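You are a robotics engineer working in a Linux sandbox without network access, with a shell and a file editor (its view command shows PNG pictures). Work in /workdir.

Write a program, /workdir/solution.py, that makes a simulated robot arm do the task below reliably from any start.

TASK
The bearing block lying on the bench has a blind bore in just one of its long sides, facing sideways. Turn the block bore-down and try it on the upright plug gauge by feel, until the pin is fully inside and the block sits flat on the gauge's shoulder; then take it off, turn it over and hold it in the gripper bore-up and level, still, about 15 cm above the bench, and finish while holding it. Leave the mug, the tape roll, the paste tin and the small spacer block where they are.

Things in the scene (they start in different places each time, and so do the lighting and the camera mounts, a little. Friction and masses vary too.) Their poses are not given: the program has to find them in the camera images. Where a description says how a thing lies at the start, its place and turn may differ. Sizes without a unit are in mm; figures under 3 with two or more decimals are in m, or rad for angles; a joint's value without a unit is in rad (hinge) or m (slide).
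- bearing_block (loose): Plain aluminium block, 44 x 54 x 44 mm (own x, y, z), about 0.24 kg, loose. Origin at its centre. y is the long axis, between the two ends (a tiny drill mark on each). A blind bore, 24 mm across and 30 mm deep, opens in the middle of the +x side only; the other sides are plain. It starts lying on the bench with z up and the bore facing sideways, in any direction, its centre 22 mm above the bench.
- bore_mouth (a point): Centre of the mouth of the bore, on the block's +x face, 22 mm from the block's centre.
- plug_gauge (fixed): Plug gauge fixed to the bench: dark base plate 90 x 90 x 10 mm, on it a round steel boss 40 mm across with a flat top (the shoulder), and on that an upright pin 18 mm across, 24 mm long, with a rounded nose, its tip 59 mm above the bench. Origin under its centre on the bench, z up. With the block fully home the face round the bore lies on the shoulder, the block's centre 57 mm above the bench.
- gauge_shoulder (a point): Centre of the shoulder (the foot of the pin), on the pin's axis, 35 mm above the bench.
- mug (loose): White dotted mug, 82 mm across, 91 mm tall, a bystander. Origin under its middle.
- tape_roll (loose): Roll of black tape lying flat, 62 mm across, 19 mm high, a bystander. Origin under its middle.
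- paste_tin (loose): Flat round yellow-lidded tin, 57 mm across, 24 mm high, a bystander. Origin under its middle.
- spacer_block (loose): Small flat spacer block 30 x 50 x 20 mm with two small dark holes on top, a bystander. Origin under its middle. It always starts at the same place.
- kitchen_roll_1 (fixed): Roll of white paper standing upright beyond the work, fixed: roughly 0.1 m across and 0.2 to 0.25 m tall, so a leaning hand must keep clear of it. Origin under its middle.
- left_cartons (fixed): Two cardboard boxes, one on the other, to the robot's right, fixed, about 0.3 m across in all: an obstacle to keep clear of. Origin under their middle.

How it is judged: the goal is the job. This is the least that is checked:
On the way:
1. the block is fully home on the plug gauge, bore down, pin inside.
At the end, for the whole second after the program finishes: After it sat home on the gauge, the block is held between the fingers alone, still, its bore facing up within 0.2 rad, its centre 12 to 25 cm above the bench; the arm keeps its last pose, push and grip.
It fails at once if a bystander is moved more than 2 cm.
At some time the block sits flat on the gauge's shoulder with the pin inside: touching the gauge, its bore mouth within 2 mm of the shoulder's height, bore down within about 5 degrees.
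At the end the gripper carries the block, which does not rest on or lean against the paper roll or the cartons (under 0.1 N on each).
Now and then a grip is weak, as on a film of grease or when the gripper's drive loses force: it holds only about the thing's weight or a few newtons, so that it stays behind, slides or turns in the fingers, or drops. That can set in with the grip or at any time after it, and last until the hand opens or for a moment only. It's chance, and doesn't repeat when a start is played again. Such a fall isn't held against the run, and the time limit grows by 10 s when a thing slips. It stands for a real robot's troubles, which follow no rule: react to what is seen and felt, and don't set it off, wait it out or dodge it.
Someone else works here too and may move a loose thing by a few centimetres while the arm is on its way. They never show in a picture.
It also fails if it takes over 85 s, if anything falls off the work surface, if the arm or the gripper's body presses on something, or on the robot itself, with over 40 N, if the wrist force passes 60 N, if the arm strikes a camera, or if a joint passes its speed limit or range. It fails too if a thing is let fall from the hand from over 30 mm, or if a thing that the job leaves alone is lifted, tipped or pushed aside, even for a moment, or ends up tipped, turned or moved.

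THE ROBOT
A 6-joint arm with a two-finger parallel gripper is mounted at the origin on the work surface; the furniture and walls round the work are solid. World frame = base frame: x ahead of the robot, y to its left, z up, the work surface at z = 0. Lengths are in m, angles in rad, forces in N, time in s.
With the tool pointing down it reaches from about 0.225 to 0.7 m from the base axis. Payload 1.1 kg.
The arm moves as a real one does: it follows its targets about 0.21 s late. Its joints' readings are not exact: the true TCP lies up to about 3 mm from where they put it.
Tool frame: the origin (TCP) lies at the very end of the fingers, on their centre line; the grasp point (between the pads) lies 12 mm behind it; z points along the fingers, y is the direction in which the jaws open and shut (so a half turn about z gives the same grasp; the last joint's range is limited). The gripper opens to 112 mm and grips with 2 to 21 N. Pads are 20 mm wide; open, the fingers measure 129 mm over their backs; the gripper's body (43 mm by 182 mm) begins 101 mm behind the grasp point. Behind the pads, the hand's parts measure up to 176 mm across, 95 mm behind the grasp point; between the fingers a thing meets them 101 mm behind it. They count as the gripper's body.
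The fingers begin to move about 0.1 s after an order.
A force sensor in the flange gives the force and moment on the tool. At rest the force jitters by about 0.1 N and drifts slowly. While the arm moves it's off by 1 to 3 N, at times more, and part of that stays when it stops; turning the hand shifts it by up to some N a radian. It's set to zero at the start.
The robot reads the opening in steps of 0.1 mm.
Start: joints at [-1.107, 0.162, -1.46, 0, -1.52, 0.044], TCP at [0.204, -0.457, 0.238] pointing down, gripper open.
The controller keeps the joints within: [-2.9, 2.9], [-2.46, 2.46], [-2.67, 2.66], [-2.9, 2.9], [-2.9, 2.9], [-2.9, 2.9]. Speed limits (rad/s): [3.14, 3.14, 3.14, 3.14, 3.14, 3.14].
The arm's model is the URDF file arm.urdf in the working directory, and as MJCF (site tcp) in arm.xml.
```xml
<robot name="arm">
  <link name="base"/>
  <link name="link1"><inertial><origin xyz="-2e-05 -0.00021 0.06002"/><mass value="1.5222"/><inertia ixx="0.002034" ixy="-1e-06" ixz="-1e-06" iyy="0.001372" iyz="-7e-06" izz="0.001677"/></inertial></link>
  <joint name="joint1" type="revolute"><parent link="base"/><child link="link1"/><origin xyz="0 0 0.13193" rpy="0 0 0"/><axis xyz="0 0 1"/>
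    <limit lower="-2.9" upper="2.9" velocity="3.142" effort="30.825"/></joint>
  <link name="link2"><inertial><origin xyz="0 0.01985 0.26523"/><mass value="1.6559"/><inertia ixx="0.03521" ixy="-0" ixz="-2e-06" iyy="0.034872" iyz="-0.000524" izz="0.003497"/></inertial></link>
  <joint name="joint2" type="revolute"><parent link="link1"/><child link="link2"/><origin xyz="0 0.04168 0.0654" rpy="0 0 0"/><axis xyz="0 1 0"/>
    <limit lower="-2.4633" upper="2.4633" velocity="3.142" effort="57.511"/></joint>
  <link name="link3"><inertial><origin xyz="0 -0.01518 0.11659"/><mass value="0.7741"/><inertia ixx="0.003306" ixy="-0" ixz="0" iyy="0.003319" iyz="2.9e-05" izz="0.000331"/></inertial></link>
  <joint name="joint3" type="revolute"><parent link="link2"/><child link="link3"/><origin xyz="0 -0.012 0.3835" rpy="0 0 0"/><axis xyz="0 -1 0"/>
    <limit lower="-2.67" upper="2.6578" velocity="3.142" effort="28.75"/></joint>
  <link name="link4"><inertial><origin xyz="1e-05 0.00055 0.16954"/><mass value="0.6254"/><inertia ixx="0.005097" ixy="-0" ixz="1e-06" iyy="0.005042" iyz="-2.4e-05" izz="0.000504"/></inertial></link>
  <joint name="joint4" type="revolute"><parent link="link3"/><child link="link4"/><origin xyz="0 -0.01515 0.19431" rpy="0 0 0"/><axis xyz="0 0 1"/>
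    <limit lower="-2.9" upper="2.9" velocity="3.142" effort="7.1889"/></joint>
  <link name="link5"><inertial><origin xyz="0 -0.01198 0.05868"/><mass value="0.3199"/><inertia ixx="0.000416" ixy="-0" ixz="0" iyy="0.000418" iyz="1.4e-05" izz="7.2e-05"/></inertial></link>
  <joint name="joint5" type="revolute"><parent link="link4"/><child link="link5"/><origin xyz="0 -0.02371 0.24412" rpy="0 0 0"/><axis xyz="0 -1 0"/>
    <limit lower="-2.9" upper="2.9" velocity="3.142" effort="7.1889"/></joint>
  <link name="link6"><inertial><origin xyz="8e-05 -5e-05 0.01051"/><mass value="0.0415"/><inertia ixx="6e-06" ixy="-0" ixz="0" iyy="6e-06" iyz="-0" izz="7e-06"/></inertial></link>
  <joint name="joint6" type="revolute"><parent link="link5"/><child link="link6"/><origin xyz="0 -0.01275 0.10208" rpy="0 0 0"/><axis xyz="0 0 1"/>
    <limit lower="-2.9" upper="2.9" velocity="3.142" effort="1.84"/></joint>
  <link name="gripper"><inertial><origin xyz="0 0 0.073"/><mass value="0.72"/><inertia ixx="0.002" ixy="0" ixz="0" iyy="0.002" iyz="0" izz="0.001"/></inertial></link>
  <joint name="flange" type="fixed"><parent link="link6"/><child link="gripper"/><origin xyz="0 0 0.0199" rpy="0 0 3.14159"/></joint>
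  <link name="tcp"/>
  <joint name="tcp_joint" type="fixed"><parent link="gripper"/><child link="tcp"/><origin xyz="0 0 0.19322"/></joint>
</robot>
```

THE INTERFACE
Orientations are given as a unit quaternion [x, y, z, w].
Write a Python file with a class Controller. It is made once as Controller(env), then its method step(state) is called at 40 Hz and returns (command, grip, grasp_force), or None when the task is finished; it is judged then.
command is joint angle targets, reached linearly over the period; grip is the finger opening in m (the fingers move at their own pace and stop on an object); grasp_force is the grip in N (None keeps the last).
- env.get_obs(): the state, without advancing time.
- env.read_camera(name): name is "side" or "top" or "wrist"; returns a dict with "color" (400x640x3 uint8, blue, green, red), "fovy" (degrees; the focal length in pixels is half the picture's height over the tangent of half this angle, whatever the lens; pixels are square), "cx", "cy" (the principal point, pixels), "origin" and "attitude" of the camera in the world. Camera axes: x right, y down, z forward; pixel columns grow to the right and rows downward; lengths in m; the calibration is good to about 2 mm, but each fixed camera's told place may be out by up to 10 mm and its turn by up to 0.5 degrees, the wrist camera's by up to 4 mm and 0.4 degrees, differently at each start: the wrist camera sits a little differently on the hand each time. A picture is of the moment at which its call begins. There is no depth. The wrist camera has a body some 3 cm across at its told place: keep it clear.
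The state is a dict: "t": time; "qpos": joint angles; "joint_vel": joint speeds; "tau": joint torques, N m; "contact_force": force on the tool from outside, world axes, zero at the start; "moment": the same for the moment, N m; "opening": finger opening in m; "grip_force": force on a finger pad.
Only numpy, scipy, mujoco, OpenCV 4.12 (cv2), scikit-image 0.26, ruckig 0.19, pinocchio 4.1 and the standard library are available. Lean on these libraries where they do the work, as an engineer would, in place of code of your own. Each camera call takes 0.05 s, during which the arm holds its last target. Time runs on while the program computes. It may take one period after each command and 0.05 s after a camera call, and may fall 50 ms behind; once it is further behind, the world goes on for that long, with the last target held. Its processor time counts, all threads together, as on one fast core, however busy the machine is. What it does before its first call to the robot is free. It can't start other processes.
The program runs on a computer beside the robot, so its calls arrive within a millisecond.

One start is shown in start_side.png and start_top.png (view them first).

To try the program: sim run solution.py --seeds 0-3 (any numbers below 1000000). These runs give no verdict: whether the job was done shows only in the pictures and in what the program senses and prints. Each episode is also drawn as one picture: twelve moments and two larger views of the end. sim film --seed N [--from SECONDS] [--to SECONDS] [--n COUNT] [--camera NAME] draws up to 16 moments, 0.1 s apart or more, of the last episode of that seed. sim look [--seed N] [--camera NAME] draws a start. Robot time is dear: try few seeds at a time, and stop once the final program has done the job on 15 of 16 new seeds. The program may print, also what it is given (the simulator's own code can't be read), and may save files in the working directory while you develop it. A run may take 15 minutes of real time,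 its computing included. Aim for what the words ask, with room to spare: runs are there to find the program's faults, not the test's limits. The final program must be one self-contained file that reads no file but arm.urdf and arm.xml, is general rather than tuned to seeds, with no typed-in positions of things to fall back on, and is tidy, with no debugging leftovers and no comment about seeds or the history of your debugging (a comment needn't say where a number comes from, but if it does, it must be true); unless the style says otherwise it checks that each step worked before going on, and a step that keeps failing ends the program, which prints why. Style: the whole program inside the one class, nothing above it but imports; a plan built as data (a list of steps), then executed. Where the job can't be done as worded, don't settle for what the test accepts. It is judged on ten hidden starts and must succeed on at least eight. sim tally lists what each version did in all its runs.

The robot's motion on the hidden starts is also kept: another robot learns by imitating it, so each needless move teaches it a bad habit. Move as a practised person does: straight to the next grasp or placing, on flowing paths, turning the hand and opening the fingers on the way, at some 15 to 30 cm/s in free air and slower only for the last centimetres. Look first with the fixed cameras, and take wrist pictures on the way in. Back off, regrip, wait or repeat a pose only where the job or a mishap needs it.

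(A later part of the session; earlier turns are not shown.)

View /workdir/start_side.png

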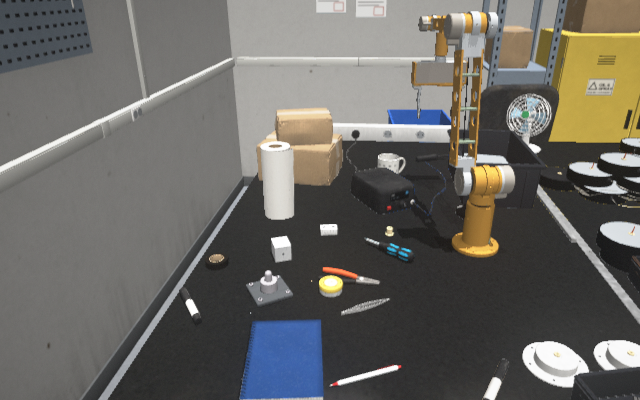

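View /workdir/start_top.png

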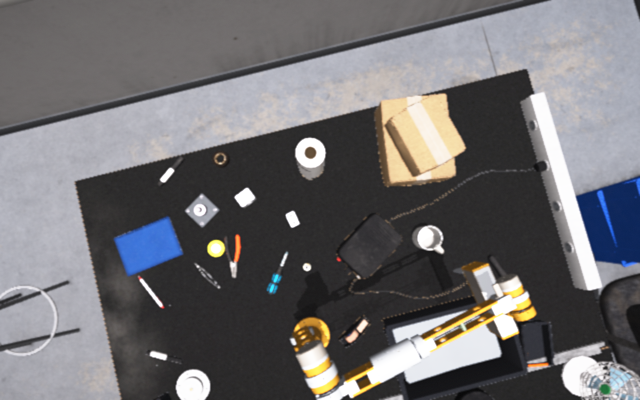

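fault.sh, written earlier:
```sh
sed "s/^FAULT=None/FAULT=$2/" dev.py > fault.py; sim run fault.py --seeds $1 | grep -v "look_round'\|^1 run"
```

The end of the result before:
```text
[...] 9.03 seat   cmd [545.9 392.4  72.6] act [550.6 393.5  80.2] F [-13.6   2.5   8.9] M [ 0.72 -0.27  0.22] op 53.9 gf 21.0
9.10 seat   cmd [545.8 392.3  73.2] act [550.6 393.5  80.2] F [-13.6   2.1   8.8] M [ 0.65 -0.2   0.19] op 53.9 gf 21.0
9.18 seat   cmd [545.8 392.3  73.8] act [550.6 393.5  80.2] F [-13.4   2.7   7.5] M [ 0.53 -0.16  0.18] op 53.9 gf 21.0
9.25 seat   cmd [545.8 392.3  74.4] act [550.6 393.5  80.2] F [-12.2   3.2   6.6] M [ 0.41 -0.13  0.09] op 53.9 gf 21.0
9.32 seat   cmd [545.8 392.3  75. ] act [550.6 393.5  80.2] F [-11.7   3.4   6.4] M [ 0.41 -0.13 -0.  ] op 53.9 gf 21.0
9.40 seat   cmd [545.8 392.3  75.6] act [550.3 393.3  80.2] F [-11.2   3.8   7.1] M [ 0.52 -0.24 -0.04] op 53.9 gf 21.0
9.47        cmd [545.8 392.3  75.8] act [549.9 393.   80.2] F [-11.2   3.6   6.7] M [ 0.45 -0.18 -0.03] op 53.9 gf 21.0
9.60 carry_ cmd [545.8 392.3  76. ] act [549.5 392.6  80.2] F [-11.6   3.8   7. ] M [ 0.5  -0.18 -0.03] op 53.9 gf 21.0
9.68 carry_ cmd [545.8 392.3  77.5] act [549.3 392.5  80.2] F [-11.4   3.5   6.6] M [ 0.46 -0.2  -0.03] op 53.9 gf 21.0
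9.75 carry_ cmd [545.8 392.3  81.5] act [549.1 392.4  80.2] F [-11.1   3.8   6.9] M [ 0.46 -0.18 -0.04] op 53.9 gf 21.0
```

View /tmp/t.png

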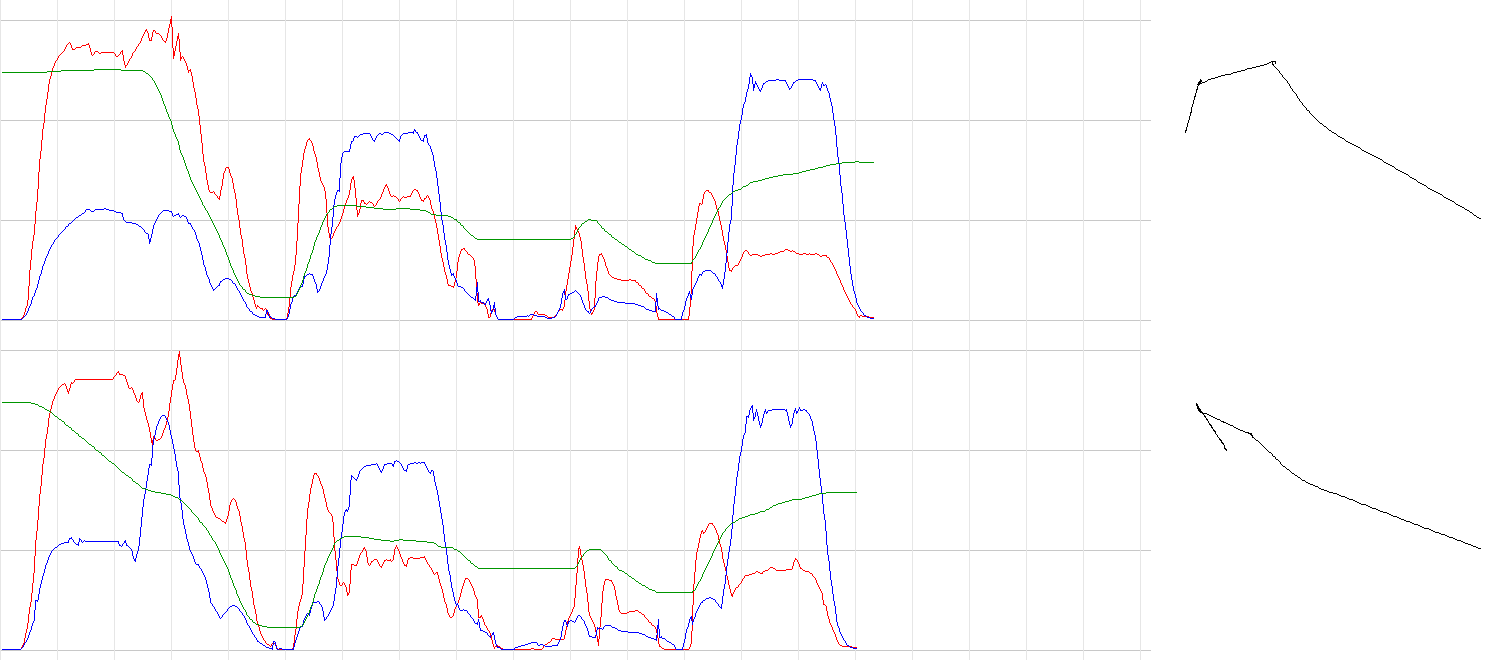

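```bash
cd /workdir && wc -l solution.py && sed -n 1,420p solution.py
```

```bash
cd /workdir && sed -n 421,820p solution.py
```

```bash
cd /workdir && sed -n 821,1300p solution.py; cat fault.sh; cat dbg.py; sim tally | tail -20
```

```text
1326 solution.py
import itertools
from collections import Counter, deque
from types import SimpleNamespace

import cv2
import mujoco
import numpy as np
import ruckig
from scipy.ndimage import map_coordinates
from scipy.spatial.transform import Rotation


class Controller:
    """Tries the bearing block on the plug gauge, then holds it bore-up.

    The block is gripped by its ends from almost straight above, with the wrist camera on
    the side away from the bore. Swinging the hand up to almost level puts the bore down,
    and half a turn about the fingers puts it up, so one grip serves the whole job. Where
    that grip is out of reach, the block is first laid down afresh.

    A pose is a pair (position, rotation matrix). The hand's pose is that of its grasp point.
    """

    PERIOD = 0.025
    LAG = 0.21
    UP = np.array([0.0, 0.0, 1.0])
    JOINT_LIMIT = np.array([2.87, 2.43, 2.63, 2.87, 2.87, 2.87])
    WRIST_SPEED = np.array([1.5, 1.25, 1.6])
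    GRASP_DEPTH = 0.012
    FULL_OPENING = 0.112
    FINGER_ROOM = 0.013
    GRIP_FORCE = 21.0

    BLOCK = np.array([0.022, 0.027, 0.022])  # half sizes
    BORE_RADIUS = 0.012
    PLATE = np.array([0.045, 0.045, 0.005])  # half sizes
    BOSS_RADIUS, SHOULDER_Z = 0.020, 0.035
    PIN_RADIUS, PIN_TIP_Z = 0.009, 0.059
    ROLL_RADIUS, ROLL_HEIGHT = 0.046, 0.225
    # Heights of the block's centre: home, nearly on the pin's tip, above the pin, on its way, and at the end.
    HOME_Z, TOUCH_Z, HOVER_Z, CARRY_Z, SHOW_Z = 0.057, 0.087, 0.105, 0.115, 0.157
    # Ways to bow a path round an obstacle: how far up, how far towards the base, at what share of the way.
    BOWS = ((0, 0, 0), (0.03, 0.08, 0.7), (0.07, 0, 0.5), (0.08, 0, 0.1), (0.06, -0.07, 0.35), (0.12, 0.08, 0.85),
            (0.03, 0.15, 0.9), (0.12, 0.08, 0.3), (0.18, 0.03, 0.9), (0.15, -0.12, 0.4))
    STANCES = (np.eye(3), np.array([[1.0, 0, 0], [0, 0, -1], [0, 1, 0]]))  # on a long side, on end
    SLIP_GUESSES = np.array(list(itertools.product((0, 0.007, -0.007, 0.016, -0.016), (0, 0.011), (0, 0.014, -0.014))))

    class Mishap(Exception):
        """A step's check has failed; the message says what was seen or felt."""

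    def __init__(self, env):
        self.env = env
        self.arm = mujoco.MjModel.from_xml_path("arm.xml")
        self.arm_data = mujoco.MjData(self.arm)
        self.ruckig = ruckig.Ruckig(1)
        self.gauge_rims = self.gauge_outline()

        self.state = env.get_obs()
        self.q = np.array(self.state["qpos"])
        self.opening, self.clock, self.clock_read = self.FULL_OPENING, 0.0, self.state["t"]
        self.base, self.strokes, self.lead = self.coordinates(self.q), [], 0.0
        self.forces = deque(maxlen=8)

        shot = env.read_camera("wrist")
        self.mount = self.compose(self.invert(self.forward(self.q)),
                                  (np.array(shot["origin"]), Rotation.from_quat(shot["attitude"]).as_matrix()))
        self.mount_error, self.mount_share = np.zeros(3), 0.0

        self.world = self.world_data = None  # collision model, built from the top picture
        self.top = self.room = None  # that picture, and the bare bench round each of its pixels
        self.gauge, self.gauge_variance = None, 0.012 ** 2  # the gauge's pose, and how unsure its place is
        self.block = None  # the block's pose while it stands free
        self.block_seen = -np.inf  # when the wrist camera last saw it
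        self.side_place = None  # where the side camera first saw it
        self.last_stand = self.last_place = None  # where it last stood, and where it got away
        self.odds = np.zeros(4)  # log odds of the bore being in its +x, +z, -x, -z side
        self.held = self.held_look = None  # its pose in the hand, and the same as the camera sees it
        self.width, self.firm, self.firm_at = 0.0, False, 0.0  # the grip's opening and soundness
        self.misses = 0  # tries on the gauge in this grip that stopped short
        self.blind_looks = 0  # looks for the bore in a row that have told nothing
        self.gauged = self.finished = False
        self.program = self.run()

    def step(self, state):
        self.state = state
        self.forces.append(np.array(state["contact_force"]))
        if next(self.program, "ended") == "ended":
            return None
        now = self.env.get_obs()["t"]
        self.clock += np.clip(now - self.clock_read, self.PERIOD, 3 * self.PERIOD)
        self.clock_read = now
        self.q, self.lead = self.joints(self.path_at(self.strokes, self.clock + self.lead), self.q), 0.0
        return self.q.copy(), self.opening, self.GRIP_FORCE

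    # ------------------------------------------------------------------ the plan

    def run(self):
        """Make a plan and carry it out; after a mishap, plan afresh from how things are."""
        failures = Counter()
        for _ in range(30):
            doing = "make_plan"
            try:
                for action, *arguments in self.make_plan():
                    doing = action.__name__
                    yield from action(*arguments)
            except self.Mishap as why:
                self.halt()
                failures[doing] += 1
                print(f"{self.state['t']:.1f} s, {doing}: {why}")
                yield
            if self.finished:
                return
            if failures[doing] > 4:
                print(f"Giving up: {doing} keeps failing.")
                break
        else:
            print("Giving up: no plan gets the job any further.")
        yield from self.wait(self.time_left() + self.LAG)

    def make_plan(self):
        """The list of steps, each (action, arguments...), that leads on from the present state."""
        if self.world is None:
            return [(self.look_round,)]
        if self.held is not None:
            if self.firm:
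                return self.rest_of_job(self.compose(self.hand(), self.held))
            ordered = self.compose(self.forward(self.resting_joints()), self.held)
            if self.on_gauge(ordered, 0.004):
                return [(self.release,)]
            if self.on_gauge(ordered, 0.08) and ordered[1][2, 0] < -np.cos(0.12) and not self.misses:
                return [(self.put_back,), (self.release,)]
            return [(self.lay_down,), (self.release,)]
        if self.block is None:
            return [(self.find_block,)]
        if self.bore_known():
            grip = self.choose_grip()
            if grip is not None:
                return [(self.reach, grip), (self.grip, grip), *self.rest_of_job(self.block)]
        elif self.blind_looks < 2:
            return [(self.inspect, self.doubtful_side())]
        grip = self.choose_regrip()
        return [(self.reach, grip), (self.grip, grip), (self.lay_down,), (self.release,)]

    def rest_of_job(self, block):
        plan = [(self.carry_to_gauge,), (self.seat,), (self.turn_over,), (self.hold,)]
        return plan[2:] if self.gauged else plan[1:] if self.on_gauge(block) and not self.misses else plan

    def grips(self, block, leans, axes=(1, 2)):
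        """Ways to grip a standing block across level axes, as poses of the block in the hand.

        A positive lean tips the fingertips away from the wrist camera's side.
        """
        for lean, back, axis, side in itertools.product(leans, (0.0, 0.006), axes, (1, -1)):
            jaws = side * block[1][:, axis]
            if abs(jaws[2]) < 0.5:
                down = jaws * jaws[2] - self.UP
                fingers = self.turn(-np.radians(lean) * jaws) @ down / np.linalg.norm(down)
                hand = np.c_[np.cross(jaws, fingers), jaws, fingers]
                yield np.array([0, 0, back]), hand.T @ block[1]

    def grip_opening(self, held):
        return 2 * np.abs(held[1][1]) @ self.BLOCK

    def grip_joints(self, block, held, near=None):
        """Joint angles that take a grip with the open hand clear of everything, or None."""
        q = self.inverse(self.compose(block, self.invert(held)), near)
        opening = self.grip_opening(held) + 2 * self.FINGER_ROOM
        return q if q is not None and self.intrusion(q, opening) == 0 else None

    def useful_grips(self, block):
        """Grips, best first, that serve for all that is left of the job."""
        bore_z = block[1][2, 0]
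        if self.gauged:
            leans = (8, -8, 25, -25, 45, -45) if bore_z > 0.7 else (25, 40, 10, -8, -25, -40, -82, -78, -86)
        else:
            leans = (8, 12, 5, 15, -82, -78, -86)
        for held in self.grips(block, leans):
            bore_out, bore_along = -held[1][0, 0], held[1][2, 0]
            if bore_along < 0.3 and (self.gauged or (bore_out > 0 and bore_along > 0.03)):
                yield held

    def choose_grip(self):
        """A grip that does what is left of the job in one go, or None."""
        options = [(self.effort(self.q, q) + 0.15 * rank, q, held)
                   for rank, held in enumerate(self.useful_grips(self.block))
                   if (q := self.grip_joints(self.block, held)) is not None]
        onward = self.choose_display if self.gauged or self.on_gauge(self.block) else self.choose_seat
        for _, q, held in sorted(options, key=lambda option: option[0]):
            if self.approach(q, held) is not None and onward(held, q) is not None:
                return held
        return None

    def headings(self, held, place, bore, offsets):
        """Hand poses that hold the block at a place, its bore along `bore`, heading about outwards."""
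        jaws = held[1][:, np.abs(held[1][1]).argmax()]
        local = np.c_[held[1][:, 0], jaws, np.cross(held[1][:, 0], jaws)]
        turn = np.c_[bore, [0, 1, 0], np.cross(bore, [0, 1, 0])] @ local.T
        outwards = np.arctan2(place[1], place[0]) + np.pi * (turn[0, 2] < 0)
        for offset in offsets:
            hand = self.turn(self.UP * (outwards + offset)) @ turn
            yield place - hand @ held[0], hand

    def nearest_first(self, poses, start):
        """The joint angles of those poses that can be reached, least motion from `start` first."""
        options = [q for q in map(self.inverse, poses) if q is not None]
        return sorted(options, key=lambda q: self.effort(start, q))

    def choose_seat(self, held, start):
        """Joint angles with the block home on the gauge, from which it can also be turned over."""
        home = self.gauge[0] + self.UP * self.HOME_Z
        poses = self.headings(held, home, -self.UP, (-0.6, -0.4, -0.2, 0, 0.2, 0.4, 0.6))
        opening = self.grip_opening(held)
        for q in self.nearest_first(poses, start):
            if self.intrusion(q, opening) == 0 and self.choose_display(held, q) is not None \
                    and self.gauge_route(q, held, start) is not None:
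                return q
        return None

    def choose_display(self, held, start):
        """A route from `start` to holding the block bore-up, over bare bench if that is near."""
        place = self.compose(self.forward(start), held)[0]
        lift = self.shifted(start, self.UP * max(self.CARRY_Z + 0.015 - place[2], 0))
        if lift is None:
            return None
        spots = self.bare_spots(place, 0.075)[:3] + [place]
        for bows, spot in itertools.product((self.BOWS[:1], self.BOWS[1:]), spots):
            poses = self.headings(held, np.r_[spot[:2], self.SHOW_Z], self.UP, (-0.7, -0.5, -0.3, 0, 0.3, 0.5, 0.7))
            for q in self.nearest_first(poses, start)[:3]:
                route = self.route([(lift, 0.13, 0.0)], q, [], self.grip_opening(held), held, start, bows)
                if route is not None:
                    return route
        return None

    def choose_rest(self, held, start):
        """Joint angles with the block just above bare bench, bore sideways, ready for a useful grip."""
        place = self.compose(self.forward(start), held)[0]
        aims = np.arctan2(place[1], place[0]) + np.pi + np.array([0, 0.7, -0.7, 1.4, -1.4, 2.1, -2.1, 2.5, -2.5])
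        up_axis = 1 if abs(held[1][1, 2]) > 0.7 else 2
        options = []
        for spot, aim, side in itertools.product(self.bare_spots(place, 0.06)[:3], aims, (1, -1)):
            bore, up = np.array([np.cos(aim), np.sin(aim), 0]), side * self.UP
            turn = np.c_[bore, np.cross(up, bore), up] if up_axis == 2 else np.c_[bore, up, np.cross(bore, up)]
            rest = (np.r_[spot[:2], self.BLOCK[up_axis]], turn)
            if (turn @ held[1].T)[2, 2] < -0.1:
                q = self.grip_joints((rest[0] + 0.018 * self.UP, turn), held)
                options += [] if q is None else [(self.effort(start, q), q, rest)]
        best, least = None, np.inf
        for cost, q, rest in sorted(options, key=lambda option: option[0]):
            if cost > least:
                break
            onward = (self.grip_joints(rest, grip) for grip in itertools.islice(self.useful_grips(rest), 2))
            cost += min([self.effort(q, joints) for joints in onward if joints is not None], default=100)
            if cost < least and self.rest_route(q, held, start) is not None:
                best, least = q, cost
        return best

    def choose_regrip(self):
        """A grip in which the block can at least be laid down for a better one."""
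        upright = abs(self.block[1][2, 0]) > 0.7
        leans = (40, -40, 55, -55) if upright else (0, 20, -20, 40, -40)
        for axes in ((1, 2), (0,)):
            options = [(self.effort(self.q, q) + 2 * (1 + self.forward(q)[1][2, 2]) + 100 * held[0][2], q, held)
                       for held in self.grips(self.block, leans, axes)
                       if (q := self.grip_joints(self.block, held)) is not None]
            for _, q, held in sorted(options, key=lambda option: option[0]):
                if self.approach(q, held) is not None and self.choose_rest(held, q) is not None:
                    return held
        self.lose_block(self.block[0])
        raise self.Mishap("there is no clear way to grip the block where it lies")

    def choose_viewpoint(self, place, normal):
        """A route to where the wrist camera looks at a place and has a fair view of a side with this normal."""
        outwards = self.turn(self.UP * np.arctan2(place[1], place[0]))
        level = outwards @ np.diag([1.0, -1.0, -1.0])
        aim = level @ self.mount[1] @ [0, -0.1, 0.995]
        facing = -outwards[:, 0] if normal[2] > 0.7 else normal * [1, 1, 0] / np.linalg.norm(normal[:2])
        poses = []
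        for distance, swing, elevation in itertools.product((0.36, 0.42), (0, 0.5, -0.5), (1.02, 0.8, 0.6)):
            sight = -np.cos(elevation) * self.turn(self.UP * swing) @ facing - np.sin(elevation) * self.UP
            if -sight @ normal > 0.42 + 0.15 * self.blind_looks * (normal[2] < 0.7):
                axis = np.cross(aim, sight)
                turn = self.turn(axis / np.linalg.norm(axis) * np.arccos(aim @ sight)) @ level
                poses.append((place - distance * sight - turn @ self.mount[0], turn))
        for q in self.nearest_first(poses, self.q):
            route = self.route(self.way_out(), q, [], self.opening)
            if route is not None:
                return route
        return None

    def bore_known(self):
        """Name the likeliest side the block's +x side, and tell whether it stands out as the bore's."""
        k = self.odds.argmax()
        self.block = (self.block[0], self.block[1] @ self.turn([0, -k * np.pi / 2, 0]))
        self.odds = np.roll(self.odds, -k)
        return self.odds[0] - self.odds[1:].max() >= 3

    def doubtful_side(self):
        """The normal of the side most worth a look: one that may hold the bore and is easy to see."""
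        place, turn = self.block
        inwards = -np.r_[place[:2], 0] / np.linalg.norm(place[:2])
        normals = np.array([turn[:, 0], turn[:, 2], -turn[:, 0], -turn[:, 2]])
        return normals[np.argmax(self.odds + 1.5 * normals @ inwards - 1e4 * (normals[:, 2] < -0.7))]

    def on_gauge(self, block, height=0.012):
        """Whether the block is bore-down on the pin's axis, no more than `height` above home."""
        offset = block[0] - self.gauge[0]
        return np.linalg.norm(offset[:2]) < 0.012 and offset[2] < self.HOME_Z + height and block[1][2, 0] < -0.9

    # ------------------------------------------------------------------ the steps

    def look_round(self):
        """Find the block, the gauge and the obstacles with the fixed cameras."""
        top, side = self.picture("top"), self.picture("side")
        middle, square = np.r_[top.origin[:2], 0], np.eye(3)
        block, block_share = self.locate_anywhere(top, [middle], 0.5, [square])
        _, gauge = self.search(top, self.spun((middle, square), np.arange(4) * np.pi / 8), self.gauge_sketch, 0.5)
        self.gauge, _, gauge_share = self.locate_gauge(top, self.spun(gauge, (-0.15, 0, 0.15)), 0.015)
        roll_score, roll = self.search(top, [(middle + self.UP * self.ROLL_HEIGHT, square)], self.roll_sketch, 0.4)
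        if min(block_share, gauge_share, roll_score) < 0.5:
            raise self.Mishap("the top picture does not show the block, the gauge and the paper roll")
        self.block, self.odds = block, np.array([0.0, -1e3, 0.0, -1e3])
        self.side_place = self.read_sides(side)
        self.build_world(top, roll[0])
        yield

    def inspect(self, normal):
        """Move towards a view of one side until the wrist camera shows which side has the bore."""
        route = self.choose_viewpoint(self.block[0], normal)
        self.blind_looks += 1
        if route is None:
            raise self.Mishap("there is no clear way to a view of the block's side")
        self.follow(route)
        yield from self.come_near()
        doubtful = np.sum(self.odds > -3)
        while True:
            arrived = self.time_left() < -self.LAG
            yield from self.observe()
            if self.bore_known() or np.sum(self.odds > -3) < doubtful:
                self.blind_looks = 0
                return
            if arrived:
                break
            yield from self.wait(0.3)
        if self.clock - self.block_seen > 1.0:
            self.lose_block(self.block[0])
            raise self.Mishap("the block is not where it was")
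        raise self.Mishap("the bore can't be made out from here")

    def reach(self, held):
        """Bring the open fingers round the block, keeping it in sight on the way in."""
        q = self.grip_joints(self.block, held)
        route = self.approach(q, held)
        self.opening = self.grip_opening(held) + 2 * self.FINGER_ROOM
        self.follow(route[:-1])
        way_in, arrival = self.coordinates(q) - self.goal(), np.inf
        yield from self.come_near()
        while self.clock < arrival - 0.6:
            yield from self.wait(0.25 if arrival < np.inf else np.clip(self.time_left() - 0.55, 0.1, 0.4))
            yield from self.observe()
            if self.odds[1:].max() > self.odds[0]:
                raise self.Mishap("the bore is in another side")
            aimed = self.grip_joints(self.block, held, q)
            change = None if aimed is None else self.coordinates(aimed) - self.coordinates(q)
            if change is None or np.linalg.norm(change[:3]) > (0.008 if arrival < np.inf else 0.07):
                raise self.Mishap("the block has been moved")
            if np.linalg.norm(change[:3]) > 0.001 or abs(change[3] + change[5]) > 0.012:
                self.push(change, 0.2)
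                q = aimed
            if arrival == np.inf and self.time_left() < 0.56:
                if self.clock - self.block_seen < 0.6:
                    self.push(way_in, 0.15)
                    arrival = self.clock + self.time_left()
                elif self.time_left() < -0.8:
                    self.lose_block(self.block[0])
                    raise self.Mishap("the block is not where it was")
        tare = self.felt()
        while self.time_left() > 0:
            if np.linalg.norm(self.felt(2) - tare) > 8:
                self.lose_block(self.block[0])
                raise self.Mishap("the fingers met something on the way in")
            yield

    def grip(self, held):
        """Close on the block and check the grip's width and force, and how the block lies in it."""
        self.opening, width, openings = 0.0, self.grip_opening(held), deque(maxlen=3)
        self.last_stand, self.firm = self.block, False
        for _ in self.wait(1.2):
            yield
            openings.append(self.state["opening"])
            self.firm = self.state["grip_force"] > 0.8 * self.GRIP_FORCE and np.ptp(openings) < 3e-4
            if self.firm:
                break
        if abs(openings[-1] - width) > 0.003 or not self.firm:
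            self.opening = max(width, openings[-1]) + 2 * self.FINGER_ROOM
            if abs(openings[-1] - width) > 0.003:
                self.lose_block(self.block[0])
            message = f"a poor grip, {openings[-1] * 1e3:.1f} mm wide with {self.state['grip_force']:.1f} N"
            yield from self.wait(0.45)
            raise self.Mishap(message)
        self.width, self.firm_at, self.misses = openings[-1], self.clock, 0
        self.held, self.held_look, self.block = held, None, None
        yield from self.carry(0)

    def carry_to_gauge(self):
        """Lift the block and swing it bore-down to just above the pin."""
        seat = self.choose_seat(self.held, self.q)
        if seat is None:
            self.firm = False
            raise self.Mishap("the block can't be brought to the gauge in this grip")
        self.follow(self.gauge_route(seat, self.held, self.q))
        aim, arrival = self.gauge[0], self.clock + self.time_left()
        while self.clock < arrival - 0.25:
            yield from self.carry(min(0.4, arrival - 0.25 - self.clock))
            if np.linalg.norm(self.gauge[0] - aim) > 5e-4:
                self.push(self.parallel(seat, self.gauge[0] - aim), 0.1)
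                aim = self.gauge[0]

    def seat(self):
        """Lower the block over the pin, giving way to sideways forces, until it bears on the shoulder."""
        height = yield from self.lower(self.HOME_Z, self.TOUCH_Z, patience=1.0)
```

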